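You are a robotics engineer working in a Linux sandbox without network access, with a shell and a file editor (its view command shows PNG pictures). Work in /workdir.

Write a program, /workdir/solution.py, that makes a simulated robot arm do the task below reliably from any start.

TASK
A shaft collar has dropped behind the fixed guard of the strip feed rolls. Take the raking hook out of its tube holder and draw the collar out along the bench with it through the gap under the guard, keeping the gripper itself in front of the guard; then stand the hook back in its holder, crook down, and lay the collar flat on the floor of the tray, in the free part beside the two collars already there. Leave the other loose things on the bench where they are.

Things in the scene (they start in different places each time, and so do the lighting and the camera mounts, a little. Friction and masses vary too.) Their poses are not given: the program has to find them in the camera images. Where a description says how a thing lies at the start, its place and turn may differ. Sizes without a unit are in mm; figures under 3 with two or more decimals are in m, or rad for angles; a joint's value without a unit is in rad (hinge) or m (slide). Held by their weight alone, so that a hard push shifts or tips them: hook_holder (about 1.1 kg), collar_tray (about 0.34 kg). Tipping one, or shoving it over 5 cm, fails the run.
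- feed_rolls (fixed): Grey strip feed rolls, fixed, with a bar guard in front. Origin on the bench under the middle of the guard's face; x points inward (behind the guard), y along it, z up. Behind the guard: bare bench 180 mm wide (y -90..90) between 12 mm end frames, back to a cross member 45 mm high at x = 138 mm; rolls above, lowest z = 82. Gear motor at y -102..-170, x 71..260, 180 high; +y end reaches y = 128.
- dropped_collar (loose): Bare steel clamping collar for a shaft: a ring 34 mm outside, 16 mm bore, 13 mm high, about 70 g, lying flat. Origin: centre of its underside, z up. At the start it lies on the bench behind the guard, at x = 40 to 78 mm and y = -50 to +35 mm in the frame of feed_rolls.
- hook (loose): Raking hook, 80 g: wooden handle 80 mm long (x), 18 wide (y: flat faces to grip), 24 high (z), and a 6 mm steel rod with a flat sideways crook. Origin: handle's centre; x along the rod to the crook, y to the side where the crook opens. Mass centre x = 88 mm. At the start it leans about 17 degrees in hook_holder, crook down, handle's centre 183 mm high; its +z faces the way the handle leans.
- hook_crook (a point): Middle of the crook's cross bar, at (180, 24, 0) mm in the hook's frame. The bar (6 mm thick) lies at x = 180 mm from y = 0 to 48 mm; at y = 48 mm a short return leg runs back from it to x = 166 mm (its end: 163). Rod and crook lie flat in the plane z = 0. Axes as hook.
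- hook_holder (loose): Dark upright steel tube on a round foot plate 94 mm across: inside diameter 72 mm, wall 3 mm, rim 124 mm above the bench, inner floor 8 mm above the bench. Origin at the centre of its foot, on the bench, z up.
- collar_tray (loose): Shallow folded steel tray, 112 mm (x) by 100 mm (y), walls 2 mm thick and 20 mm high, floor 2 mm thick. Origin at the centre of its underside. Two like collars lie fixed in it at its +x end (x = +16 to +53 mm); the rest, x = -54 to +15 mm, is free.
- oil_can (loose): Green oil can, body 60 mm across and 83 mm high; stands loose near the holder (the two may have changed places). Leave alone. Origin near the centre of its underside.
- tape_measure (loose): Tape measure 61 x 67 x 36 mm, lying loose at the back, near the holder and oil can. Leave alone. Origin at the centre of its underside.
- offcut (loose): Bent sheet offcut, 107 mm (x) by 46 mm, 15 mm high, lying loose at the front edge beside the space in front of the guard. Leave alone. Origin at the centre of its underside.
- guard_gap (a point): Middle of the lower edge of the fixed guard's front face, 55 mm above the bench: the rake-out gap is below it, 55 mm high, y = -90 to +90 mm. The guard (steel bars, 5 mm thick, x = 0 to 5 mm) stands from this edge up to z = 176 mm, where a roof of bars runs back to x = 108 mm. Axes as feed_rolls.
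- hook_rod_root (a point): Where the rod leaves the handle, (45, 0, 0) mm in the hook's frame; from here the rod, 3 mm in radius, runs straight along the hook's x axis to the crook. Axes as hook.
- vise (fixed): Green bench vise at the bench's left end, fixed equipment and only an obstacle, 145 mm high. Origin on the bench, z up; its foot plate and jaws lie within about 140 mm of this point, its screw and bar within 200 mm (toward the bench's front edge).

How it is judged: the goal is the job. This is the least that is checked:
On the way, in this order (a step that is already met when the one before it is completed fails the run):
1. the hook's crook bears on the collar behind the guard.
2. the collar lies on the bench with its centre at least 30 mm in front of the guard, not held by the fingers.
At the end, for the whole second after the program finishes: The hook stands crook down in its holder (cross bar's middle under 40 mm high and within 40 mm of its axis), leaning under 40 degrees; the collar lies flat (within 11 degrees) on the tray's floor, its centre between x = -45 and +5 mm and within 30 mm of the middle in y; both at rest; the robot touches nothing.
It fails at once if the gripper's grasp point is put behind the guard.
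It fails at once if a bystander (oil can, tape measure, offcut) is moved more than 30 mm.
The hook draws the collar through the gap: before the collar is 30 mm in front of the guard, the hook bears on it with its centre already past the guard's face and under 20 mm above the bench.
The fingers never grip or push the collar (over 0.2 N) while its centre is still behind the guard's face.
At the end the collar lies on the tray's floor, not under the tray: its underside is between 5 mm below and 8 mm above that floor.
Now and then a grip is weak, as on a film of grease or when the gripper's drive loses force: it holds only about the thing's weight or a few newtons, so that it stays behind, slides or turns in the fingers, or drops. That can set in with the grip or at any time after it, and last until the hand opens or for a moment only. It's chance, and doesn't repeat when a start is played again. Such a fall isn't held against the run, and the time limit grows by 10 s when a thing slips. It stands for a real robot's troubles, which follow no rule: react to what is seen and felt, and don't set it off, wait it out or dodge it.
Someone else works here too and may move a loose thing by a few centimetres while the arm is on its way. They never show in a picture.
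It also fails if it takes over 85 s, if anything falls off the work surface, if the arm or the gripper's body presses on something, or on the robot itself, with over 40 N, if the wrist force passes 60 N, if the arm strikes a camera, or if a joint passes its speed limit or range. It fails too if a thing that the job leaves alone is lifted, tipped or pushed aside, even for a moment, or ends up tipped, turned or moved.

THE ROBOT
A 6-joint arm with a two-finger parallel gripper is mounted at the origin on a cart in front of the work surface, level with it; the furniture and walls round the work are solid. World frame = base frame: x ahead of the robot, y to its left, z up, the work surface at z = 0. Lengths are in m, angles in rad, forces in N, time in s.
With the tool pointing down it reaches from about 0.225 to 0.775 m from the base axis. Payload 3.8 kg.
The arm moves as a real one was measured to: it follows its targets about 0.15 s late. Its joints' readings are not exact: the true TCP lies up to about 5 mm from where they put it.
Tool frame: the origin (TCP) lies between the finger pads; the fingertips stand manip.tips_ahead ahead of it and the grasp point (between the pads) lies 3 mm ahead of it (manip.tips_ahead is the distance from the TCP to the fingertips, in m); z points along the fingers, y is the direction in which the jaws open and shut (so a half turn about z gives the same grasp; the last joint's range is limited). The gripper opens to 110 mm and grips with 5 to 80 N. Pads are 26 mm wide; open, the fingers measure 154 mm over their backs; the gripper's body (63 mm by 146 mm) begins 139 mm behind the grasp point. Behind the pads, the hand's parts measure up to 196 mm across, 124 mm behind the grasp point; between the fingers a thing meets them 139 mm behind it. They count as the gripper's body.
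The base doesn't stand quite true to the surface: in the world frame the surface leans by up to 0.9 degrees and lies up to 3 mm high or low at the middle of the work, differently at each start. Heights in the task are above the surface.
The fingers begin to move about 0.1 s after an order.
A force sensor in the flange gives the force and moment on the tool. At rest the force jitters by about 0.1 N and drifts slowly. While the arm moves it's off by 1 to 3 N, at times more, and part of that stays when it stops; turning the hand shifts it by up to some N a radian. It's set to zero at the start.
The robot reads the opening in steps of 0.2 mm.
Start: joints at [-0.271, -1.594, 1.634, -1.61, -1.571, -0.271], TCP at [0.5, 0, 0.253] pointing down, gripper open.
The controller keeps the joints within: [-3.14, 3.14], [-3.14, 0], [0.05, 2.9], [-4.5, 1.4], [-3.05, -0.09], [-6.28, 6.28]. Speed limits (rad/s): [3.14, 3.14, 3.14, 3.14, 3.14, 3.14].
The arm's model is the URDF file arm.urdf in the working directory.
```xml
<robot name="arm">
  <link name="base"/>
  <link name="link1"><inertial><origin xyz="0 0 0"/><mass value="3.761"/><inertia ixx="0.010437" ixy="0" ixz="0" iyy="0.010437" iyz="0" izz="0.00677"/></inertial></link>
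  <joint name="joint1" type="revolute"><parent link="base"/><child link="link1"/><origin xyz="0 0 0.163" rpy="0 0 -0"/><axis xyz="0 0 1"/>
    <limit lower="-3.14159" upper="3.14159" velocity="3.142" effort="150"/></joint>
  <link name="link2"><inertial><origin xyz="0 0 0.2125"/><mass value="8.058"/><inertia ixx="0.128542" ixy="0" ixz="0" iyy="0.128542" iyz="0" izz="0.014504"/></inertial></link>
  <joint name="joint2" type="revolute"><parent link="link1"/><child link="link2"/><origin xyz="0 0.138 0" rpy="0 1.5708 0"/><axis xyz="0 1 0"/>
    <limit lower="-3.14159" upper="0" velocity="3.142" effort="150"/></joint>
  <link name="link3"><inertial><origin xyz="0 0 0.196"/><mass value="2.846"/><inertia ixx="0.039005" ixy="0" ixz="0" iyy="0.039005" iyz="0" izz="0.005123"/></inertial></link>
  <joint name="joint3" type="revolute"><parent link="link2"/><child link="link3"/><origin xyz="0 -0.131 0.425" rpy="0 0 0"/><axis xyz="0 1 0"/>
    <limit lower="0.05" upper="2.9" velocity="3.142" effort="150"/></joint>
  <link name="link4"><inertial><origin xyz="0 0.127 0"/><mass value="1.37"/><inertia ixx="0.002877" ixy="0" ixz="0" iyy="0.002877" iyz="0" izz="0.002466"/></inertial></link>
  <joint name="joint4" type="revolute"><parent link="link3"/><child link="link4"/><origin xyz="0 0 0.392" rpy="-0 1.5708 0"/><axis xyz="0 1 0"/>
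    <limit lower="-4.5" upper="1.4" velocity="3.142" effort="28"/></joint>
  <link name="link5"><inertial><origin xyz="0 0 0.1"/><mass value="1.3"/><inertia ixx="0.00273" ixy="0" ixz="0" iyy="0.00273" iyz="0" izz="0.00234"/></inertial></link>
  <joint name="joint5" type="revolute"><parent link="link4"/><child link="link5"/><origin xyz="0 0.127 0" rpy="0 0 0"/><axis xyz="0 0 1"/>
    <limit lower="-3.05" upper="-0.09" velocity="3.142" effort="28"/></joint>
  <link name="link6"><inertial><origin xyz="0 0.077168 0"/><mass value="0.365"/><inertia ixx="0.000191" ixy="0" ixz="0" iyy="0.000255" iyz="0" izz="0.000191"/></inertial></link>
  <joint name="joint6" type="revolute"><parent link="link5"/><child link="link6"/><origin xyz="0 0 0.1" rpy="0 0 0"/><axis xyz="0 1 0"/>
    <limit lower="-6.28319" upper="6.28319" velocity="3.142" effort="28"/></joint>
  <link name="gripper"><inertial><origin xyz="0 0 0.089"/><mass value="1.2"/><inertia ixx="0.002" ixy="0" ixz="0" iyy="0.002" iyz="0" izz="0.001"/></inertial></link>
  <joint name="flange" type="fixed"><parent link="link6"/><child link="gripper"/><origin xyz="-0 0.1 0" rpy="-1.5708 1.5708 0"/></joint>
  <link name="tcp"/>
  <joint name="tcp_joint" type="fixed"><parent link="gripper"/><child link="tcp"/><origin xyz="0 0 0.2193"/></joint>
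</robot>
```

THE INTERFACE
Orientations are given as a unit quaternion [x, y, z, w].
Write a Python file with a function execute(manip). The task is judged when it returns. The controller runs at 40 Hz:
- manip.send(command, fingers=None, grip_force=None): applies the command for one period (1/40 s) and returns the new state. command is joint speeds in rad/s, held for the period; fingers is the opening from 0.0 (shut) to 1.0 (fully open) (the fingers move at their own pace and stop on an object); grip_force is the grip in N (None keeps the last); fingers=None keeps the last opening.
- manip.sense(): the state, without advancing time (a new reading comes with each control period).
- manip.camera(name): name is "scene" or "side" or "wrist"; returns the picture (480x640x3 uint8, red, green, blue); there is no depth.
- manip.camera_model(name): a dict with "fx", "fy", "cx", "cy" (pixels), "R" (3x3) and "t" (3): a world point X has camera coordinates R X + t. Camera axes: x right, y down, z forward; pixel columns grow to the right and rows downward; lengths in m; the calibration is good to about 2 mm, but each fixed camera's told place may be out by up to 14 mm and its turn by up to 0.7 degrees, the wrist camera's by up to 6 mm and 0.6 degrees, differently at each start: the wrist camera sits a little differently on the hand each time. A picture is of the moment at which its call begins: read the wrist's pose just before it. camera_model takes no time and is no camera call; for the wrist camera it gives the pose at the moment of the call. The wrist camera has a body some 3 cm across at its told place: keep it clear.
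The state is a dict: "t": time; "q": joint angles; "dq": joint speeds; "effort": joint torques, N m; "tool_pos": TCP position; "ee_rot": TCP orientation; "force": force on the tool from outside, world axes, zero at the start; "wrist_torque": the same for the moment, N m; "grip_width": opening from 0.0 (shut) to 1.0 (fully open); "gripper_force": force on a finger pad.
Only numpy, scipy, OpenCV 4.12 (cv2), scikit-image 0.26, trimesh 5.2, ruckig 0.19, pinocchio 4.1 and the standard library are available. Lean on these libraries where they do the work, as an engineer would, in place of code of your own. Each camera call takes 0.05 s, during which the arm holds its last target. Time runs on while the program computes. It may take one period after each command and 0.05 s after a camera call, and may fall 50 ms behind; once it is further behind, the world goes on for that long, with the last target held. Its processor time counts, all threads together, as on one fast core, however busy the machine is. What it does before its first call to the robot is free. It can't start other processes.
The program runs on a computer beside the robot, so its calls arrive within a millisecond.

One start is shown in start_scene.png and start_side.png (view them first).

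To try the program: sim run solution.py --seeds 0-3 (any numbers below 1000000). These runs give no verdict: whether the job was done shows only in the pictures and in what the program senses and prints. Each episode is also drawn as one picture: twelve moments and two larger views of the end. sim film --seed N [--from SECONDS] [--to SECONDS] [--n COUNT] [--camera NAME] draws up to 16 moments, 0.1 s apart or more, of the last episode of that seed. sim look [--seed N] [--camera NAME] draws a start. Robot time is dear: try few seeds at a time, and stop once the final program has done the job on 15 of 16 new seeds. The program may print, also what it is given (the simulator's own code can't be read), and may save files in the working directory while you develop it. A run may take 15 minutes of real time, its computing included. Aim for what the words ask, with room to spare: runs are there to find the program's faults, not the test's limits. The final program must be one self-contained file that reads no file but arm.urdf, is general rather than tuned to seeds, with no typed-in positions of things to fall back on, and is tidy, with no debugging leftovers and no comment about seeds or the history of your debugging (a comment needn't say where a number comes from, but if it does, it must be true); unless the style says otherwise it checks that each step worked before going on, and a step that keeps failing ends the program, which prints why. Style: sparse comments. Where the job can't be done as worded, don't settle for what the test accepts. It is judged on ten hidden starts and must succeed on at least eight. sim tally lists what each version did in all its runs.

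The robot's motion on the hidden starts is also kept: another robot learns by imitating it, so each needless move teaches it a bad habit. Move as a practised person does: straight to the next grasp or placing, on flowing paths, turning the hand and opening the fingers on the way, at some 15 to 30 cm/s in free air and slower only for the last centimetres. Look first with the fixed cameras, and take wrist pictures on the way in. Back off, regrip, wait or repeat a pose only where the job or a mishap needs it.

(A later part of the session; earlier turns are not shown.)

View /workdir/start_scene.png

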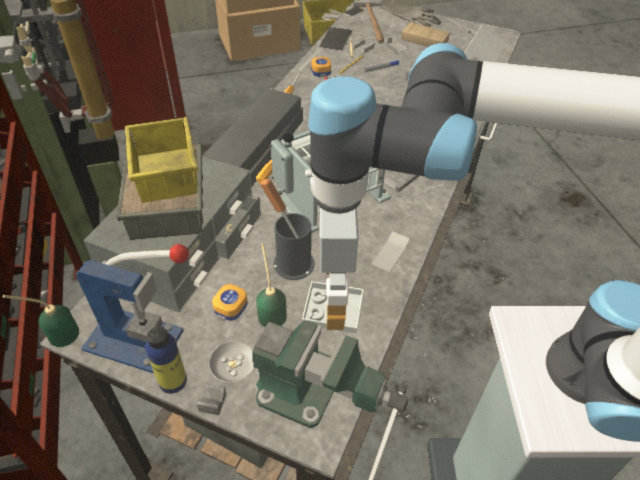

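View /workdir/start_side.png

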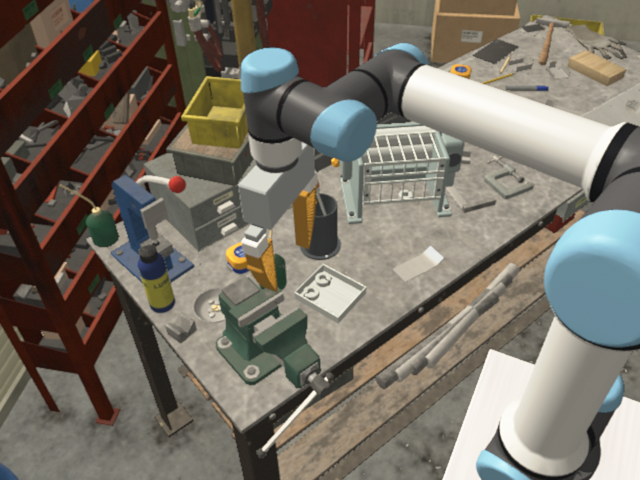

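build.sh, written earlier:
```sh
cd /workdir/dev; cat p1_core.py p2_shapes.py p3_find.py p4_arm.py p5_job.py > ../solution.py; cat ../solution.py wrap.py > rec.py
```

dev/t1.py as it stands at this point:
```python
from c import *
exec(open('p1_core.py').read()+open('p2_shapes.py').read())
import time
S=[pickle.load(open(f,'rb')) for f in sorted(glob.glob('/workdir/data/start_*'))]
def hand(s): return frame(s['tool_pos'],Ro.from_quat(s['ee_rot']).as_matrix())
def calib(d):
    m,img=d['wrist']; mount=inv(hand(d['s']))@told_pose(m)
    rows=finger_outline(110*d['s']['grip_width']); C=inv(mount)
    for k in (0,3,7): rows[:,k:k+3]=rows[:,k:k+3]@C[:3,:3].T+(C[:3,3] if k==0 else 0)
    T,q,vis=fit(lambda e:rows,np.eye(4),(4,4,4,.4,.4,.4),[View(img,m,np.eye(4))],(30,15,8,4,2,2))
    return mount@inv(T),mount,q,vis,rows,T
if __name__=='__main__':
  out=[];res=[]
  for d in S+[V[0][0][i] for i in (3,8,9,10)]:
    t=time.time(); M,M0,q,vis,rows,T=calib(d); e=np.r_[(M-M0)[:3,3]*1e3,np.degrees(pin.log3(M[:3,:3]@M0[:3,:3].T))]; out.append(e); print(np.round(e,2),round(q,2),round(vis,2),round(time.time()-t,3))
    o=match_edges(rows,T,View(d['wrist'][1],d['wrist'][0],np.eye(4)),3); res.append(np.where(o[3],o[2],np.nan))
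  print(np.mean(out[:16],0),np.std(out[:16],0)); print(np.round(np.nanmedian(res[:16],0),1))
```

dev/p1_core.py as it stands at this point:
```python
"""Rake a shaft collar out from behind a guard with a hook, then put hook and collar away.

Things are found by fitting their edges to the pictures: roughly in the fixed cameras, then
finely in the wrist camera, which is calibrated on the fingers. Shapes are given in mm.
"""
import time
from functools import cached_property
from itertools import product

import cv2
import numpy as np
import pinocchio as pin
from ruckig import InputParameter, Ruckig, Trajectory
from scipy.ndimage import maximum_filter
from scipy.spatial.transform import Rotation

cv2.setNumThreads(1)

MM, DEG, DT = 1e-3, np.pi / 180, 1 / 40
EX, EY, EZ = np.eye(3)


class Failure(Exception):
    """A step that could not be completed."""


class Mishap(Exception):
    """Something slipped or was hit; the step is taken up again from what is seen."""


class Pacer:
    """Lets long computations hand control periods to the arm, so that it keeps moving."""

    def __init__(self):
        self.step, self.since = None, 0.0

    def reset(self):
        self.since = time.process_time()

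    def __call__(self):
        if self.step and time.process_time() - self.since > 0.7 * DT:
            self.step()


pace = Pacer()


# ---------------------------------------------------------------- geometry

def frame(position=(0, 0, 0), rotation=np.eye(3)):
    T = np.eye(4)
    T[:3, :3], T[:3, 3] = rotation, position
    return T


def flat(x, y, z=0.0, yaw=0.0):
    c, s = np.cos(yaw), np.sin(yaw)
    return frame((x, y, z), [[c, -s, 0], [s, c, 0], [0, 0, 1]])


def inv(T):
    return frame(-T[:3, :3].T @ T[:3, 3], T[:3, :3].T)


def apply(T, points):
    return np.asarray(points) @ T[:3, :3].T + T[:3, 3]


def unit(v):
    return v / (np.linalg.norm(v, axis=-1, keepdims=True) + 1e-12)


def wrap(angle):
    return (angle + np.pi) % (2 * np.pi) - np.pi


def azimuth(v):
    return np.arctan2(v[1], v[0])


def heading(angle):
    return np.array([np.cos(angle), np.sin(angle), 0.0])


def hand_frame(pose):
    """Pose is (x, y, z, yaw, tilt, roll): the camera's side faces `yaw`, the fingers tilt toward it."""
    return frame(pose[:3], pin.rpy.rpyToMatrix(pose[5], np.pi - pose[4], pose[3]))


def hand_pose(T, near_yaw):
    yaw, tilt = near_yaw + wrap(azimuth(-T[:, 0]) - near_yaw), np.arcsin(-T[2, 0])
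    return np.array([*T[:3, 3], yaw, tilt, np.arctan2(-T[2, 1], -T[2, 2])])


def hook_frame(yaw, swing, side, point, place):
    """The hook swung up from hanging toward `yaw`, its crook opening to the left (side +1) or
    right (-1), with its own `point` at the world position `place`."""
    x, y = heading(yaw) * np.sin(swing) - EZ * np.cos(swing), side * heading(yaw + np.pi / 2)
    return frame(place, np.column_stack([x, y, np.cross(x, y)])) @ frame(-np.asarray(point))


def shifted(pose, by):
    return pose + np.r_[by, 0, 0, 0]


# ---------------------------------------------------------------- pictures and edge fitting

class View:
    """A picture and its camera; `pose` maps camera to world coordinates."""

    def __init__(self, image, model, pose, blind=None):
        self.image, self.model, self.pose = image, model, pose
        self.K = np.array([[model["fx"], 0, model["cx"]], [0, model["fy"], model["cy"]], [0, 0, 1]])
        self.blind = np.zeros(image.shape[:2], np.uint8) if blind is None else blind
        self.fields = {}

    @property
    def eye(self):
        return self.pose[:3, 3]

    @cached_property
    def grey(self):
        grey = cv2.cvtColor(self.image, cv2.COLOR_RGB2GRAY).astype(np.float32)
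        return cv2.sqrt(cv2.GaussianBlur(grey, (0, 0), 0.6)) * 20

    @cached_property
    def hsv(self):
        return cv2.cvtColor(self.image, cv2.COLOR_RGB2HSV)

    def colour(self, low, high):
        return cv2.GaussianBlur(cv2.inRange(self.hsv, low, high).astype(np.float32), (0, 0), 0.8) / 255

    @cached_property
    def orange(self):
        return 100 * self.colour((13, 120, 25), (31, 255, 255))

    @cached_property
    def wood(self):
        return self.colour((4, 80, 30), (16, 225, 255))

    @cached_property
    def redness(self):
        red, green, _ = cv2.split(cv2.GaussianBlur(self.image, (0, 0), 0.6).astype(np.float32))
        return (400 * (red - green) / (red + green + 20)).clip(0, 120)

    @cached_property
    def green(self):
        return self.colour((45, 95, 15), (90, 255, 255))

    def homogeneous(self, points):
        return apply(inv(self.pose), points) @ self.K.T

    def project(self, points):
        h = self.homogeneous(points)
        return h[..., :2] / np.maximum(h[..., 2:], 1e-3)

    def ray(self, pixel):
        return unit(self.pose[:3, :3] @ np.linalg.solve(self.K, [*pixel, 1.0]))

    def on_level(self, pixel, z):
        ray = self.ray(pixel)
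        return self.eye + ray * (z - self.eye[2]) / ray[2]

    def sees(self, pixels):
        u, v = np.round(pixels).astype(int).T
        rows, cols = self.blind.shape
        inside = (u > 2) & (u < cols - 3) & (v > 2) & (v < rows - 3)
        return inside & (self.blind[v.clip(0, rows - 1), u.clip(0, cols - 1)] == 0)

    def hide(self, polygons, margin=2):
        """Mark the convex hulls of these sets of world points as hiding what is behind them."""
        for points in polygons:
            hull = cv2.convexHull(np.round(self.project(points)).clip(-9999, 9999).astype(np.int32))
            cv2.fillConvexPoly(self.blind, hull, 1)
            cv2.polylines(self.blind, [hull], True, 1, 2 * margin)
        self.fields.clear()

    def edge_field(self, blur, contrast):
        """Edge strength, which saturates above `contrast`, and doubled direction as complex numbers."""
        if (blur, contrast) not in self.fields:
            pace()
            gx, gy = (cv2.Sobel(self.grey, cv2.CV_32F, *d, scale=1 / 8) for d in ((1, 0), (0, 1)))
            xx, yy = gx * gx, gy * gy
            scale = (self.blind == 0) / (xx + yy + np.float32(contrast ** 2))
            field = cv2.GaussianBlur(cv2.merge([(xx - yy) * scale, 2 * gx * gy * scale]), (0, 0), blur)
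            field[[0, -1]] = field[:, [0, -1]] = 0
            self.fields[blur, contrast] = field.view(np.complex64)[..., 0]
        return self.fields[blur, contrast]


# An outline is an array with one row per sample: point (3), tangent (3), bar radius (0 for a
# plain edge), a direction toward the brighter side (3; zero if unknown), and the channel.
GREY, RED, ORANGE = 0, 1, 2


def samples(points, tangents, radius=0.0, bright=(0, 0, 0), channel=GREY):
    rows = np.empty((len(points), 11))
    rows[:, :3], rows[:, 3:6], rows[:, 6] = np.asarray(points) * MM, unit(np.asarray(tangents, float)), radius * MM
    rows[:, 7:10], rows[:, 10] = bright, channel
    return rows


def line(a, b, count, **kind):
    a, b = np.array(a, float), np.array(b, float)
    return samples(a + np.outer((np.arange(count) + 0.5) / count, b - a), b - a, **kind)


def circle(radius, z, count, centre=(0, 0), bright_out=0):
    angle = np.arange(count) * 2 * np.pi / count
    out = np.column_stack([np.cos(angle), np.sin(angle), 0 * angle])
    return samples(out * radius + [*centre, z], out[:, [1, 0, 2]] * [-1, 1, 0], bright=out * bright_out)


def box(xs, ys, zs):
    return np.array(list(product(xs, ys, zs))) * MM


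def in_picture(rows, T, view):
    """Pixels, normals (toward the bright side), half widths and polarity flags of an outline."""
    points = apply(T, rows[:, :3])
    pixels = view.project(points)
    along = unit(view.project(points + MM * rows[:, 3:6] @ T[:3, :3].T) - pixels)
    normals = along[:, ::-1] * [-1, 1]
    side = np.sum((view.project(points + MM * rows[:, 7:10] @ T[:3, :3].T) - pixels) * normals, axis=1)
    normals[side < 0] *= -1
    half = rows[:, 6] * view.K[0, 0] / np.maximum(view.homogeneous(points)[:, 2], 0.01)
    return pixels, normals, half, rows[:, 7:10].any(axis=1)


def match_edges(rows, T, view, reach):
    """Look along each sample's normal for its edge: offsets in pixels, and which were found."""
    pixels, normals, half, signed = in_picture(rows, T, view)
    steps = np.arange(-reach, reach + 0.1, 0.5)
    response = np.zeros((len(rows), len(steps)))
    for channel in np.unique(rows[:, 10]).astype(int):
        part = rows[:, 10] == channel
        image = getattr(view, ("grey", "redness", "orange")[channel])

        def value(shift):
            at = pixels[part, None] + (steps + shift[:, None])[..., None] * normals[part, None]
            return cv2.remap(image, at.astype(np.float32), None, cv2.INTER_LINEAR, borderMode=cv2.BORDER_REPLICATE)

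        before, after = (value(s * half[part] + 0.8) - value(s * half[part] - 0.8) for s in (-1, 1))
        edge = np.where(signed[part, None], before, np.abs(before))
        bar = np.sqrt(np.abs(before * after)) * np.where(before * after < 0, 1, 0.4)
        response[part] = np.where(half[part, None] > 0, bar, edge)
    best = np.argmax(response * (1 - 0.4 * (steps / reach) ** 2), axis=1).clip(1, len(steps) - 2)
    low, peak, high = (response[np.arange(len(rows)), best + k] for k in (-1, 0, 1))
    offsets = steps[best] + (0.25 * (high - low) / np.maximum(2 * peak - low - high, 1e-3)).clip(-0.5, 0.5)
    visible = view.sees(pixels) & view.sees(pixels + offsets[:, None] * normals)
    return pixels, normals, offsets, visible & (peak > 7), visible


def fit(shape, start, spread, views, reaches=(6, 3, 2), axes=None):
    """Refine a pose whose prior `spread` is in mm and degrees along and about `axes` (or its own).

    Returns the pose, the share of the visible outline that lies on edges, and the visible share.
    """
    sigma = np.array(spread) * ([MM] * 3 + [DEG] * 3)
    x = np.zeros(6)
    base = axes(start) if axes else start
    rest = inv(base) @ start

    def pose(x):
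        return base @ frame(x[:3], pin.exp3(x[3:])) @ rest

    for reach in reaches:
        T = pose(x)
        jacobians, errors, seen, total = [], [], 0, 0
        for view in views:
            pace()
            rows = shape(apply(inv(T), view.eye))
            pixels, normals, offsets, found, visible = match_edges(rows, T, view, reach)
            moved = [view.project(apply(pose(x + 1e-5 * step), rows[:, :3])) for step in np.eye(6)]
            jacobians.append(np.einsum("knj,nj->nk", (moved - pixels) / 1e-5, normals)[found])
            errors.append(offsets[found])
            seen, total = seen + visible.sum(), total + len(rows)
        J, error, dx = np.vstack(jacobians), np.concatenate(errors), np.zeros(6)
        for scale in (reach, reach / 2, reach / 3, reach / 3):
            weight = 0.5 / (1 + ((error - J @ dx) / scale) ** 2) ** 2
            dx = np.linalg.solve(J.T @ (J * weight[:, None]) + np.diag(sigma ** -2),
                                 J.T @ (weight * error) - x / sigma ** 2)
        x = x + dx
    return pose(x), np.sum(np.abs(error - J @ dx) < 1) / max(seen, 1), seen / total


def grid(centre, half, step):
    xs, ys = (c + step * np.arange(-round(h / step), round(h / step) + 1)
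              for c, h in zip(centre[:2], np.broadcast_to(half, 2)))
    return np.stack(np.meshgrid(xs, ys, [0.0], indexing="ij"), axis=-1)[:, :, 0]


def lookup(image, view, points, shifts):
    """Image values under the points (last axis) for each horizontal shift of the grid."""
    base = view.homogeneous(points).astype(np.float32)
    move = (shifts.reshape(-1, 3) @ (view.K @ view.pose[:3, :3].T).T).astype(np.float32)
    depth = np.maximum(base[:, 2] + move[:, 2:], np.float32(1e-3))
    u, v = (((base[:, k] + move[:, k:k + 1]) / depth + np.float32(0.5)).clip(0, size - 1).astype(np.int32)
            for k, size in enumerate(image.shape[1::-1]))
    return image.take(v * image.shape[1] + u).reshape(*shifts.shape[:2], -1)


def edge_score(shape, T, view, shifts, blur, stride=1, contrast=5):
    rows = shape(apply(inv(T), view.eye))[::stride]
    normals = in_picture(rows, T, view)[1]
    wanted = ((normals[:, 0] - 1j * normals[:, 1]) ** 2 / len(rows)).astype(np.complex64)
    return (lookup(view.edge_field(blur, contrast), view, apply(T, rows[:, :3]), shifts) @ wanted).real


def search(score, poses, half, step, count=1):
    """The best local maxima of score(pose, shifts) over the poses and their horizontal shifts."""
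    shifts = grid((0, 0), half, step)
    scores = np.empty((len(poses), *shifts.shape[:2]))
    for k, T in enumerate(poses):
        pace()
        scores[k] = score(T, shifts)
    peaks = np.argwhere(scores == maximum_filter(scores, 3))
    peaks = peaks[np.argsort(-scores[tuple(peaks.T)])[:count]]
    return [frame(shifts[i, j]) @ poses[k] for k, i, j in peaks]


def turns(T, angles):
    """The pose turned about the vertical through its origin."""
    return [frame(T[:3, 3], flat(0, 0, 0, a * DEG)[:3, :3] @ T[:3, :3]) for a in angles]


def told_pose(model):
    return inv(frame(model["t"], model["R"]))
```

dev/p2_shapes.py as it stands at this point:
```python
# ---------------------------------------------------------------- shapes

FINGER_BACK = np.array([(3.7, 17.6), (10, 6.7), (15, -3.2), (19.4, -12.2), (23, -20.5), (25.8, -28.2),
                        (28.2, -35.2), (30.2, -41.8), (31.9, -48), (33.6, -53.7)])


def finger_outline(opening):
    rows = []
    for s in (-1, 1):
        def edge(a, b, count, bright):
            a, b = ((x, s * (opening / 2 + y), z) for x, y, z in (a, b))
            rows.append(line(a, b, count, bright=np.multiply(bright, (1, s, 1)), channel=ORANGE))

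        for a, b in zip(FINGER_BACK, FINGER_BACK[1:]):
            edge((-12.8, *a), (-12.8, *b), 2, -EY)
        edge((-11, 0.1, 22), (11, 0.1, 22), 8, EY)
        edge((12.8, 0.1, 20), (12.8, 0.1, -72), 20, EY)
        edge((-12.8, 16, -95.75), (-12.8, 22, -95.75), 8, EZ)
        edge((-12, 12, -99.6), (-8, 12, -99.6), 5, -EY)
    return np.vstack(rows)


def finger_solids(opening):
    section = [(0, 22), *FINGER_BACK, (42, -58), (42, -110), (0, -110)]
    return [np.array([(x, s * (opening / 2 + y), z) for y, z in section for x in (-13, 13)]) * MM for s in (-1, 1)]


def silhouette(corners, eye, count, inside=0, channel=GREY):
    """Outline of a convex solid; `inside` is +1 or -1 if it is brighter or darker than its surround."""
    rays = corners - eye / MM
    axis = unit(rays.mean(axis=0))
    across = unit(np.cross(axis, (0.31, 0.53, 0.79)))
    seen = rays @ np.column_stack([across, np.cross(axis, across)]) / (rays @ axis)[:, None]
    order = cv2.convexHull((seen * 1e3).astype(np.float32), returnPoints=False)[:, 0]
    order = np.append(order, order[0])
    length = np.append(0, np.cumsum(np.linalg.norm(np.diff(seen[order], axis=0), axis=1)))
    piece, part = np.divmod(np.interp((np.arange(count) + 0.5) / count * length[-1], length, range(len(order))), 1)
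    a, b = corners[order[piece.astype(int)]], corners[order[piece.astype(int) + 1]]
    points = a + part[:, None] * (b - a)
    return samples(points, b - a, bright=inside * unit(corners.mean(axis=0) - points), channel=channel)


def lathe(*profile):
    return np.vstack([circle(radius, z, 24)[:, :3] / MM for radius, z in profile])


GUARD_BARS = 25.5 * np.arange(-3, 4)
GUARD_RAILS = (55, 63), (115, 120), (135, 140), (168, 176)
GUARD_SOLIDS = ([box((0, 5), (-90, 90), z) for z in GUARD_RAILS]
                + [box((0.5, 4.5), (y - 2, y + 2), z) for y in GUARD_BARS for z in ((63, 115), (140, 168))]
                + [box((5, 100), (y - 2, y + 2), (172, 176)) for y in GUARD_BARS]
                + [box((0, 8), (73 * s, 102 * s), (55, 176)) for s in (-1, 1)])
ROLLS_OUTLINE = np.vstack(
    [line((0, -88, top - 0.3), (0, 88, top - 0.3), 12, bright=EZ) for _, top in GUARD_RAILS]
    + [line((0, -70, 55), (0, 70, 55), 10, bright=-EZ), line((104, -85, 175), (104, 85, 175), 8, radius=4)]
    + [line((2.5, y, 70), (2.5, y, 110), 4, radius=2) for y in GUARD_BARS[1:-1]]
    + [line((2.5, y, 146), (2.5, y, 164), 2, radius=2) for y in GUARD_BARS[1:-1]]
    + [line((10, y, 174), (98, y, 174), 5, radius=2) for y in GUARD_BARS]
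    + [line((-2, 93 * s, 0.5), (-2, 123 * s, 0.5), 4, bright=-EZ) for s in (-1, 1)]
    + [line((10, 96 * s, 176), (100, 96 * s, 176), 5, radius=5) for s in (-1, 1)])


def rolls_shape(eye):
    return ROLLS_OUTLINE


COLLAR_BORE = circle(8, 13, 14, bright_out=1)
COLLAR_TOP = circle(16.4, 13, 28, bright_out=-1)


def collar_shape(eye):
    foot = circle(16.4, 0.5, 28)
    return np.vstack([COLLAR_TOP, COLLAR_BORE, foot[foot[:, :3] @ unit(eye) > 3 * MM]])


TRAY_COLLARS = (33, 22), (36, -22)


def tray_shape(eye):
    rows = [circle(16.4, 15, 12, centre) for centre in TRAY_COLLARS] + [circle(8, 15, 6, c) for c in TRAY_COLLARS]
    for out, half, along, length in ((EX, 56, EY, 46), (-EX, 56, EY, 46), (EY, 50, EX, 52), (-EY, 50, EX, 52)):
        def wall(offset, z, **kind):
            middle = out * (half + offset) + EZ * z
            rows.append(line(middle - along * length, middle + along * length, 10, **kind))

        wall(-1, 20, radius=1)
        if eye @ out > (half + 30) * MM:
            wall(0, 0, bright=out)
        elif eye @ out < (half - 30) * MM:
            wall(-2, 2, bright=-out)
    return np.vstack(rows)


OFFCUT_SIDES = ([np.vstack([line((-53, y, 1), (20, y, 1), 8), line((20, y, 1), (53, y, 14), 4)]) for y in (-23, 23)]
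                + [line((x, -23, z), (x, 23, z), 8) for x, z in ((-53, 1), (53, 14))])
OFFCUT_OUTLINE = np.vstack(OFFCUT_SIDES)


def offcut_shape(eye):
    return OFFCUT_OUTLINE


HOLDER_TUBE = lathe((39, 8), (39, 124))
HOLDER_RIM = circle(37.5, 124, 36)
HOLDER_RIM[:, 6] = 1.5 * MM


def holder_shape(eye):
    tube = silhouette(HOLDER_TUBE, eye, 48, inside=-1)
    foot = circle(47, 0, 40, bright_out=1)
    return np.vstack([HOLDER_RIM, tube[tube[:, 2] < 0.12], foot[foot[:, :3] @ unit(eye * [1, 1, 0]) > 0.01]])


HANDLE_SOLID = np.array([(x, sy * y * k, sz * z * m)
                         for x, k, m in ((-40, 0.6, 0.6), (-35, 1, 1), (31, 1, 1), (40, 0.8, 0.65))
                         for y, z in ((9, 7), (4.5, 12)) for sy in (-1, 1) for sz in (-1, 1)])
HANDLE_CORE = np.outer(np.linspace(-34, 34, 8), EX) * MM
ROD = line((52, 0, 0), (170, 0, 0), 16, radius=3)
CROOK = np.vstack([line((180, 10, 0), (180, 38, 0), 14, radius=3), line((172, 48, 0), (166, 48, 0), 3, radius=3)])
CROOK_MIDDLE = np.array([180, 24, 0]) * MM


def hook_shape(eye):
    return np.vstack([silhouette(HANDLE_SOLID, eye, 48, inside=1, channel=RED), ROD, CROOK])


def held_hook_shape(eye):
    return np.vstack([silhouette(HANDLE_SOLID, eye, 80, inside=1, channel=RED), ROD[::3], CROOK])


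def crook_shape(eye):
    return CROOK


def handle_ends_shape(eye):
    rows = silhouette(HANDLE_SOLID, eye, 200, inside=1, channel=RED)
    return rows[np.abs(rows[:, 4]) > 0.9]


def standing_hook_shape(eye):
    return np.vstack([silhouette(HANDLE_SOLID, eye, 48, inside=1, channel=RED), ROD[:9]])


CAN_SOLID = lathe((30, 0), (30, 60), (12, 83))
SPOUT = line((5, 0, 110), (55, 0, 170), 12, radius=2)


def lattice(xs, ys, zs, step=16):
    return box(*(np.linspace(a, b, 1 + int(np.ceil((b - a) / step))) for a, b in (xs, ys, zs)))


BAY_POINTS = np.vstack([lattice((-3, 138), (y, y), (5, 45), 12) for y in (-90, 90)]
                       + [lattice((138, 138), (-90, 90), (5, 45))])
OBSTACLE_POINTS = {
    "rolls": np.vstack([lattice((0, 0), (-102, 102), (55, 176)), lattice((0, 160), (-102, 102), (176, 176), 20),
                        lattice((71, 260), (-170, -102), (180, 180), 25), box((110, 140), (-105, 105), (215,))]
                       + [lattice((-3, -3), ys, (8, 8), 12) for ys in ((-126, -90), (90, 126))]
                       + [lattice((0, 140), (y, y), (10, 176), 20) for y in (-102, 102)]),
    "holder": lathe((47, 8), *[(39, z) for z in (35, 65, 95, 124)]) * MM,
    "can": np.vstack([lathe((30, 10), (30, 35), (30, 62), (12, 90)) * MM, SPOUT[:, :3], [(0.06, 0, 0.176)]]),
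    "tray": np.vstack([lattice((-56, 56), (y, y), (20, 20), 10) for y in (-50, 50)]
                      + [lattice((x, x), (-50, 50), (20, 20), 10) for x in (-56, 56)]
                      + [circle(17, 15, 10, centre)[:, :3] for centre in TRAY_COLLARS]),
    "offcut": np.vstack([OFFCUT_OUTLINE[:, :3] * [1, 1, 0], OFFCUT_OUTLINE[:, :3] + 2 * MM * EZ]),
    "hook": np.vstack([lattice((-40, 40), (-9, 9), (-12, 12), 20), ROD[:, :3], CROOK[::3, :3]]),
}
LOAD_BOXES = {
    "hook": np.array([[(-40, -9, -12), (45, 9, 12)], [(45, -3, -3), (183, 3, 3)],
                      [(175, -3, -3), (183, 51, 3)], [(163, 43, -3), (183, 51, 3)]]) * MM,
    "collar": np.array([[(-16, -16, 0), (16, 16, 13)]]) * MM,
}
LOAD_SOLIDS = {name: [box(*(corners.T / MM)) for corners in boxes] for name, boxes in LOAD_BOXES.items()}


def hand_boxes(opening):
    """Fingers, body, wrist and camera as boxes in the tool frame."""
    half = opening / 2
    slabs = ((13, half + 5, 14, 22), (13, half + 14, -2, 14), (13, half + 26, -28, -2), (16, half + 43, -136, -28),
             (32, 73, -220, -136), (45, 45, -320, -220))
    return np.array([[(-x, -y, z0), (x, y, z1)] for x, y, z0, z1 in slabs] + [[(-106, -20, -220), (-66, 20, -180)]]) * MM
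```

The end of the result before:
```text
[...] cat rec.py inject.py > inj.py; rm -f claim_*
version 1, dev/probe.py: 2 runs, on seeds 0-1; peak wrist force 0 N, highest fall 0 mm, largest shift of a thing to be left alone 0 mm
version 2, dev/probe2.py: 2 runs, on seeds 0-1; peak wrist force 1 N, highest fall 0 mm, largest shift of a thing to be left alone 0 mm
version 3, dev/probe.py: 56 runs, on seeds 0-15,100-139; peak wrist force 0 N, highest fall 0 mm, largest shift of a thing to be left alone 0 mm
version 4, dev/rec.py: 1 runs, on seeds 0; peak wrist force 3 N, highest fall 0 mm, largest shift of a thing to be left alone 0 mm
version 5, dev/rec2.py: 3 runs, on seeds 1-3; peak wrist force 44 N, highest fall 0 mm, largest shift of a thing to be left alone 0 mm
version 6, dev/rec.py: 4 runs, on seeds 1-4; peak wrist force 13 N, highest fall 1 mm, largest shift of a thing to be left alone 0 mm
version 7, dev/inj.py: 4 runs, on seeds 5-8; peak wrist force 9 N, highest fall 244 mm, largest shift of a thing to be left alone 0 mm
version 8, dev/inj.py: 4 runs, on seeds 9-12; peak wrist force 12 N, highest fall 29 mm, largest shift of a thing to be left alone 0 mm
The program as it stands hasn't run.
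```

```bash
cd /workdir && cat dev/p3_find.py; cat dev/wrap.py dev/inject.py; awk 'length>120{print FILENAME": "FNR}' solution.py
python - <<'E'
import ast,re
s=open('solution.py').read()
t=ast.parse(s)
names=set()
for n in ast.walk(t):
    if isinstance(n,(ast.FunctionDef,ast.ClassDef)): names.add(n.name)
    if isinstance(n,ast.Name) and isinstance(n.ctx,ast.Store): names.add(n.id)
    if isinstance(n,ast.Attribute) and isinstance(n.ctx,ast.Store): names.add(n.attr)
    if isinstance(n,ast.arg): names.add(n.arg)
print([n for n in names if len(re.findall(r'\b'+n+r'\b',s))<2])
for f in ast.walk(t):
    if isinstance(f,ast.FunctionDef):
        st={n.id for n in ast.walk(f) if isinstance(n,ast.Name) and isinstance(n.ctx,ast.Store)}|{a.arg for a in f.args.args}
        ld={n.id for n in ast.walk(f) if isinstance(n,ast.Name) and isinstance(n.ctx,ast.Load)}
        if st-ld-{'_','self','eye'}: print(f.name, st-ld)
E
```

```text
# ---------------------------------------------------------------- finding things

# The part of the work surface that the arm can work on: centre and half sizes.
WORKSPACE = (0.5, -0.15), (0.22, 0.33)
ON_BENCH = 15, 15, 3, 0.5, 0.5, 8
UPRIGHT = 15, 15, 3, 0.5, 0.5, 0.01
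LEVEL = 8, 8, 0.7, 0.1, 0.1, 0.01


def locate(shape, poses, half, step, views, spread, blur=1.5, count=1, stride=1, extra=None, axes=None):
    """Search round the given poses, refine the best few; returns the pose and its edge support."""
    def scorer(blur, stride):
        def score(T, shifts):
            edges = sum(edge_score(shape, T, view, shifts, blur, stride) for view in views) / len(views)
            return edges + extra(T, shifts) if extra else edges
        return score

    fits = []
    for T in search(scorer(blur, stride), poses, half, step, count):
        T = search(scorer(0.8, 1), [T], min(np.max(half), step), step / 4)[0]
        fits.append(fit(shape, T, spread, views, (4, 3, 2), axes))
    T, support, visible = max(fits, key=lambda f: f[1] * f[2])
    return T, support * min(1.0, visible / 0.35)


def support_at(shape, T, view):
    _, _, offsets, found, visible = match_edges(shape(apply(inv(T), view.eye)), T, view, 3)
    return np.sum(found & (np.abs(offsets) < 1.5)) / max(visible.sum(), 5)


def require(found, least, name):
    if found[1] < least:
        raise Failure(f"cannot find the {name} (edge support {found[1]:.2f})")
    return found[0]


def mean_under(image, view, points):
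    return lambda T, shifts: lookup(image, view, apply(T, points), shifts).mean(axis=-1)


def calibrate_wrist(image, model, mount, opening):
    """Where the wrist camera really sits on the hand, from the outline of the fingers."""
    rows, to_camera = finger_outline(opening), inv(mount)
    rows[:, :3] = apply(to_camera, rows[:, :3])
    for k in (3, 7):
        rows[:, k:k + 3] = rows[:, k:k + 3] @ to_camera[:3, :3].T
    found = fit(lambda eye: rows, np.eye(4), (4, 4, 4, 0.4, 0.4, 0.4),
                [View(image, model, np.eye(4))], (30, 15, 8, 4, 2, 2))
    return mount @ inv(require(found, 0.6, "fingers"))


def wood_under_handle(views):
    return lambda T, shifts: sum(mean_under(v.wood, v, HANDLE_CORE)(T, shifts) for v in views) / len(views)


def find_standing_hook(holder, view, directions, leans=(25,), sides=(-1,), half=0.0):
    """The hook at rest in the holder: crook on the floor, rod against the rim."""
    def pose(direction, lean, side):
        contact = apply(flat(*holder[:3, 3], direction), (0.030, 0.014 * side, 0.124))
        on_rod = (0.18 - 0.113 / np.cos(lean)) * EX
        T = hook_frame(direction + np.pi, lean, side, on_rod, contact)
        return frame(contact, pin.exp3(heading(direction) * 4 * DEG * side)) @ frame(-contact) @ T

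    poses = [pose(d, lean * DEG, side) for side in sides for lean in leans for d in directions]
    return locate(standing_hook_shape, poses, half, 0.003, [view], (3, 4, 2, 2, 2, 3), 2, 3, 2,
                  wood_under_handle([view]), lambda T: flat(*apply(T, 0.055 * EX), azimuth(T[:, 2])))


def find_holder(view, around, half, step=0.005, count=1):
    dark = mean_under(view.grey, view, np.outer(np.linspace(30, 120, 4), EZ) * MM)
    return locate(holder_shape, [around], half, step, [view], UPRIGHT, 2, count, 2,
                  lambda T, shifts: -dark(T, shifts) / 300)


def find_collar(views, around, half, others=()):
    """The collar near a place; `others` are the centres of like collars, not to be taken for it."""
    ring, surround = circle(12.5, 13, 12)[:, :3], circle(24, 13, 12)[:, :3]

    def likeness(T, shifts):
        def mean(view, points):
            clear = lookup(view.blind, view, apply(T, points), shifts) == 0
            return (lookup(view.grey, view, apply(T, points), shifts) * clear).sum(-1) / np.maximum(clear.sum(-1), 1)

        brighter = sum((mean(view, ring) - mean(view, surround)).clip(-30, 30) for view in views) / len(views)
        return brighter / 300 - sum(np.linalg.norm((T[:3, 3] + shifts - other)[..., :2], axis=-1) < 0.027
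                                    for other in others)

    return locate(collar_shape, [around], half, 0.002, views, LEVEL, 1, 4, extra=likeness)


def find_offcut(views, rolls):
    """Its edges are faint, so it is judged by its two weakest sides: one strong line won't do."""
    def score(T, shifts):
        sides = [sum(edge_score(lambda eye: side, T, view, shifts, 2, 2, 7) for view in views) for side in OFFCUT_SIDES]
        return np.sort(sides, axis=0)[:2].sum(axis=0)

    options = search(score, turns(rolls @ flat(-0.13, -0.04), range(0, 360, 8)), 0.09, 0.005, 4)
    return max((locate(offcut_shape, turns(T, (-3, 0, 3)), 0.005, 0.004, views, ON_BENCH) for T in options),
               key=lambda found: found[1])


def find_oil_can(view, around):
    """The can's frame, with x toward the tip of its spout, and how well its colours match."""
    body, beside = lathe((20, 20), (20, 65))[::4] * MM, lathe((50, 45))[::2] * MM
    cap = np.outer((88, 93), EZ) * MM
    brass = view.colour((15, 40, 170), (32, 150, 255))

    def score(T, shifts):
        return (mean_under(view.green, view, body)(T, shifts) - 0.5 * mean_under(view.green, view, beside)(T, shifts)
                + mean_under(brass, view, cap)(T, shifts)) / 2

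    can = search(score, [around], 0.2, 0.005)[0]
    match = score(can, grid((0, 0), 0, 1)).item()
    can = fit(lambda eye: silhouette(CAN_SOLID, eye, 40, inside=-1), can, (4, 4, 1, 0.3, 0.3, 0.01), [view], (5, 3))[0]
    pixels_per_mm = view.K[0, 0] * MM / np.linalg.norm(apply(can, 0.14 * EZ) - view.eye)
    red, _, blue = cv2.split(view.image.astype(np.float32))
    width = 2 * round(3.5 * pixels_per_mm) + 1
    streaks = cv2.morphologyEx(red - 0.6 * blue, cv2.MORPH_TOPHAT, np.ones((width, width))).clip(0, 40)
    streaks[view.blind > 0] = 0
    cv2.circle(streaks, np.round(view.project(apply(can, cap[0]))).astype(int), round(15 * pixels_per_mm), 0, -1)
    spout = mean_under(cv2.GaussianBlur(streaks, (0, 0), 2 * pixels_per_mm), view, SPOUT[3:, :3])
    return search(spout, turns(can, range(0, 360, 6)), 0.003, 0.003)[0], match


def refine_lying_hook(views, poses, half):
    return locate(hook_shape, poses, half, 0.004, views, (10, 10, 6, 12, 5, 6), 2, 4, 2, wood_under_handle(views))


def find_lying_hook(views, around, half):
    """The hook lying on the bench, or propped up on something, either way up."""
    flanks = np.vstack([HANDLE_CORE[1::2] + 0.024 * s * EY for s in (-1, 1)] + [(-0.06, 0, 0), (0.06, 0, 0)])

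    def wood(T, shifts):
        return wood_under_handle(views)(T, shifts) - 1.5 * sum(
            mean_under(view.wood, view, flanks)(T, shifts) for view in views) / len(views)

    level = [T for z in (0.012, 0.035) for T in turns(frame(z * EZ) @ around, range(0, 180, 15))]
    best = None, 0.0
    for handle in search(wood, level, half, 0.008, 3):
        poses = [hook_frame(azimuth(handle[:, 0]) + (flip + turn) * DEG, swing * DEG, side, (0, 0, 0), handle[:3, 3])
                 for side in (-1, 1) for flip in (0, 180) for swing in (78, 87, 96) for turn in range(-12, 13, 4)]
        T = refine_lying_hook(views, poses, 0.012)[0]
        twisted = [frame(z * EZ) @ T @ frame(rotation=pin.exp3(twist * DEG * EX))
                   for z in (-0.012, -0.006, 0, 0.006) for twist in range(-45, 46, 15)]
        best = max(best, refine_lying_hook(views, twisted, 0.012), key=lambda found: found[1])
        if best[1] > 0.55:
            break
    return best


def hook_grip(swing, side):
    """The hook's frame in the tool frame."""
    x, y = np.array([-np.sin(swing), 0, np.cos(swing)]), side * EY
    return frame((0, 0, 0), np.column_stack([x, y, np.cross(x, y)]))


def find_held_hook(views, tool, side, swings):
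    """The hook between the pads, where it can only turn and slide in their plane."""
    slides = [np.array([slide, 0, sag]) * MM for sag in range(-12, 13, 4) for slide in range(-12, 49, 4)]
    candidates = []
    for swing in swings:
        pace()
        T = tool @ hook_grip(swing * DEG, side)
        shifts = (slides @ T[:3, :3].T)[:, None]
        scores = 0.5 * wood_under_handle(views)(T, shifts) + sum(
            edge_score(held_hook_shape, T, view, shifts, 2) for view in views) / len(views)
        candidates.append((scores.max(), frame(shifts[scores.argmax(), 0]) @ T))
    candidates.sort(key=lambda candidate: -candidate[0])
    fits = [fit(held_hook_shape, T, (6, 1, 4, 1, 3, 0.7), views, (8, 4, 2)) for _, T in candidates[:6]]
    return max(fits, key=lambda f: f[1] * f[2])[:2]


def align_on_fingers(view, tool, opening):
    """Shift a fixed camera so that it agrees with the arm about where the fingers are."""
    points = np.array([(x, s * (opening / 2 + y), z) for s in (-1, 1) for x in (-11, 11)
                       for back, z in FINGER_BACK for y in (1, back - 2)]) * MM
    orange = cv2.GaussianBlur(view.orange, (0, 0), 1)
    view.pose = tool @ inv(search(mean_under(orange, view, points), [tool], 0.02, 0.001)[0]) @ view.pose
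    return view


def survey_hook(scene):
    holder = require(find_holder(scene, flat(*WORKSPACE[0]), WORKSPACE[1], count=3), 0.35, "holder")
    hook = find_standing_hook(holder, scene, np.arange(0, 360, 6) * DEG, (19, 25), half=0.003)
    return dict(holder=holder, hook=require(hook, 0.3, "hook"))


def survey_bench(wrist, side, scene):
    """Tray, rolls, offcut and collar. The fixed cameras are shifted to agree with the wrist camera."""
    middle, extent = flat(*WORKSPACE[0]), WORKSPACE[1]
    rough = require(locate(tray_shape, turns(middle, range(0, 360, 10)), extent, 0.008, [side], ON_BENCH, 2, 4, 3),
                    0.4, "tray")
    tray, support = locate(tray_shape, turns(rough, (-4, 0, 4)), 0.04, 0.004, [wrist], ON_BENCH, 2, 3)
    tray = tray if support > 0.4 else rough
    side.pose = frame(tray[:3, 3] - rough[:3, 3]) @ side.pose

    facing = azimuth(middle[:3, 3] - side.eye) / DEG
    options = search(lambda T, shifts: edge_score(rolls_shape, T, side, shifts, 1.5, 3),
                     turns(middle, facing + np.arange(-30, 31, 5)), extent, 0.008, 2)
    rolls = require(max((locate(rolls_shape, turns(T, range(-6, 7, 3)), 0.03, 0.003, [side], ON_BENCH, 0.8, 4)
                         for T in options), key=lambda found: found[1]), 0.4, "feed rolls")

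    def known_things(T, shifts):
        return (edge_score(tray_shape, tray, scene, shifts, 1) + edge_score(rolls_shape, rolls, scene, shifts, 1)
                - 25 * np.sum(shifts ** 2, axis=-1))

    scene.pose = inv(search(known_things, [np.eye(4)], 0.05, 0.002)[0]) @ scene.pose
    offcut = find_offcut([side, scene], rolls)[0]
    side.hide([apply(rolls, solid) for solid in GUARD_SOLIDS[:4]], 1)
    collar = find_collar([side], rolls @ flat(0.06, 0), (0.04, 0.07))[0]
    return dict(tray=tray, rolls=rolls, offcut=offcut, collar=collar)




# ---- recorder
import pickle, sys
_LOG=dict(steps=[],fits=[],ev=[]); _execute=execute; _J=[None]
def _now(): return _J[0].arm.state['t'] if _J[0] and hasattr(_J[0],'arm') else 0
def _rec(name):
    f=globals()[name]
    def g(shape,*a,**k):
        r=f(shape,*a,**k); caller=sys._getframe(1).f_code.co_name
        if caller not in ('locate','<listcomp>','find_held_hook'):
            views=a[3] if name=='locate' else a[2]
            _LOG['fits'].append((_now(),caller,r[0],r[1],[(v.image,v.model,v.pose,v.blind.copy(),shape(apply(inv(r[0]),v.eye))) for v in views]))
        return r
    globals()[name]=g
_rec('locate'); _rec('fit')
_step=Arm.step
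def _s(self):
    try: _step(self)
    finally: _LOG['steps'].append((self.state,self.pose.copy(),self.fingers))
Arm.step=_s
def _meth(cls,n):
    f=getattr(cls,n)
    def g(self,*a,**k):
        if cls is Job: _J[0]=self
        t=_now()
        try: r=f(self,*a,**k)
        except Exception as e:
            _LOG['ev'].append((t,_now(),n,'EXC '+repr(e))); raise
        if n=='look': _LOG.setdefault('looks',[]).append((t,r.image,r.model,r.pose,self.arm.opening))
        elif n=='move': _LOG['ev'].append((t,t,n,(np.round(a[0][:3]*1e3),np.round(a[0][3:]/DEG),np.round(np.array(k.get('bulge',0))*1e3))))
        elif n=='see_hook_in_hand': _LOG['ev'].append((t,_now(),n,(np.round(self.in_hand[:3,3]*1e3,1),round(self.swing/DEG,1),np.round(apply(self.in_hand,CROOK_MIDDLE)*1e3,1))))
        elif n=='halt': _LOG['ev'].append((t,t,n,np.round(self.tool[:3,3]*1e3,1)))
        else: _LOG['ev'].append((t,_now(),n,r))
        return r
    setattr(cls,n,g)
for n in vars(Job).copy():
    if n in ('survey','look','plan_rake','see_hook_in_hand','travel') or n.startswith(('take_','rake','stow_','lay_','find_','recover','put_','lift_','measure_')) and 'pose' not in n: _meth(Job,n)
for n in ('move','halt','grip'): _meth(Arm,n)
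def execute(manip):
    for v in _LOG.values(): v.clear()
    try: _execute(manip)
    finally:
        key='%.4f'%manip.camera_model('scene')['t'][0]
        _LOG['end']=[(manip.camera(c),manip.camera_model(c)) for c in ('side','scene','wrist')]; _LOG['mount']=[getattr(_J[0],'mount',None)]
        print('log',key,'t',round(_now(),1)); pickle.dump(_LOG,open('/workdir/data/run_%s.pkl'%key,'wb'))


# ---- fault injection
import os, json
_exec2=execute
class _Proxy:
    def __init__(s,m,sc): s.m,s.sc,s.t0,s.done=m,sc,None,False; s.tips_ahead=m.tips_ahead; s.camera,s.camera_model,s.sense=m.camera,m.camera_model,m.sense
    def send(s,c,f,g):
        phase,delay,kind,dur=s.sc; t=_now()
        if s.t0 is not None and not s.done and t>s.t0+delay:
            if f>0 or t>s.t0+delay+dur: s.done=True
            elif kind=='drop': f=(38 if 'collar' in phase else 22)/110
            elif kind=='loose': f,g=17.75/110,5
        return s.m.send(c,f,g)
def execute(manip):
    for k,sc in enumerate(json.load(open('/workdir/dev/scen.json'))):
        try: os.close(os.open('/workdir/dev/claim_%d'%k,os.O_CREAT|os.O_EXCL)); break
        except FileExistsError: pass
    print('scenario',sc); p=_Proxy(manip,sc); f=getattr(Job,sc[0])
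    def g(self):
        if p.t0 is None: p.t0=_now()
        return f(self)
    setattr(Job,sc[0],g)
    try: _exec2(p)
    finally: setattr(Job,sc[0],f)
solution.py: 510
['max_velocity', 'execute', 'on_level', '__call__', 'max_jerk', 'target_position']
known_things {'T'}
```

```bash
cd /workdir/dev && python - <<'E'
import re
def sub(f,a,b):
    s=open(f).read(); assert a in s,(f,a); open(f,'w').write(s.replace(a,b))
sub('p1_core.py','''    def ray(self, pixel):
        return unit(self.pose[:3, :3] @ np.linalg.solve(self.K, [*pixel, 1.0]))

    def on_level(self, pixel, z):
        ray = self.ray(pixel)
        return self.eye + ray * (z - self.eye[2]) / ray[2]

''','')
sub('p2_shapes.py','''    return np.array([[(-x, -y, z0), (x, y, z1)] for x, y, z0, z1 in slabs] + [[(-106, -20, -220), (-66, 20, -180)]]) * MM
''','''    camera = (-106, -20, -220), (-66, 20, -180)
    return np.array([((-x, -y, z0), (x, y, z1)) for x, y, z0, z1 in slabs] + [camera]) * MM
''')
sub('p5_job.py','''        side.hide([apply(rolls, solid) for solid in GUARD_SOLIDS[:4]], 1)
        if self.update''','''        side.hide([apply(rolls, solid) for solid in GUARD_SOLIDS[:4]], 1)
        side.hide([apply(self.arm.tool, box(*(corners.T / MM))) for corners in hand_boxes(self.arm.opening)])
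        if self.update''')
E
grep -n "\.ray(" p*_*.py; sh build.sh; cd ..; time sim run dev/rec.py --seeds 200-203
```

```text
seed 200: ran (24.63 s, 0.53 s of it while the program computed)
  peaks (forces smoothed over 0.04 s; joint_speed as a share of its limit): {'wrist_N': 13.71, 'joint_speed': 0.55}
  printed:
    log 0.5440 t 23.1
seed 201: ran (34.38 s, 0.38 s of it while the program computed)
  peaks (forces smoothed over 0.04 s; joint_speed as a share of its limit): {'wrist_N': 8.07, 'joint_speed': 0.59}
  printed:
    6.7 s, trying to rake the collar out: the hook has turned too far in the fingers to rake with
    log 0.5313 t 32.9
seed 202: ran (23.41 s, 0.08 s of it while the program computed)
  peaks (forces smoothed over 0.04 s; joint_speed as a share of its limit): {'wrist_N': 9.88, 'joint_speed': 0.55}
  printed:
    log 0.5322 t 22.0
seed 203: ran (36.13 s, 0.28 s of it while the program computed)
  peaks (forces smoothed over 0.04 s; joint_speed as a share of its limit): {'wrist_N': 24.73, 'joint_speed': 0.64}; upsets: ['collar_tray was moved 23 mm at 7.1 s']
  printed:
    18.0 s, trying to lay the collar in the tray: bumped into something
    21.2 s, trying to lay the collar in the tray: bumped into something
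    24.5 s, trying to lay the collar in the tray: bumped into something
    27.8 s, trying to lay the collar in the tray: bumped into something
    31.1 s, trying to lay the collar in the tray: bumped into something
    34.3 s, trying to lay the collar in the tray: bumped into something
    Stopped: could not lay the collar in the tray in 6 tries
    log 0.5317 t 34.6
seed 200 drawn, picture: /workdir/pics/film_80_200.png
seed 201 drawn, picture: /workdir/pics/film_80_201.png
seed 202 drawn, picture: /workdir/pics/film_80_202.png
seed 203 drawn, picture: /workdir/pics/film_80_203.png
4 run

real	1m26.496s
user	0m0.030s
sys	0m0.015s
```

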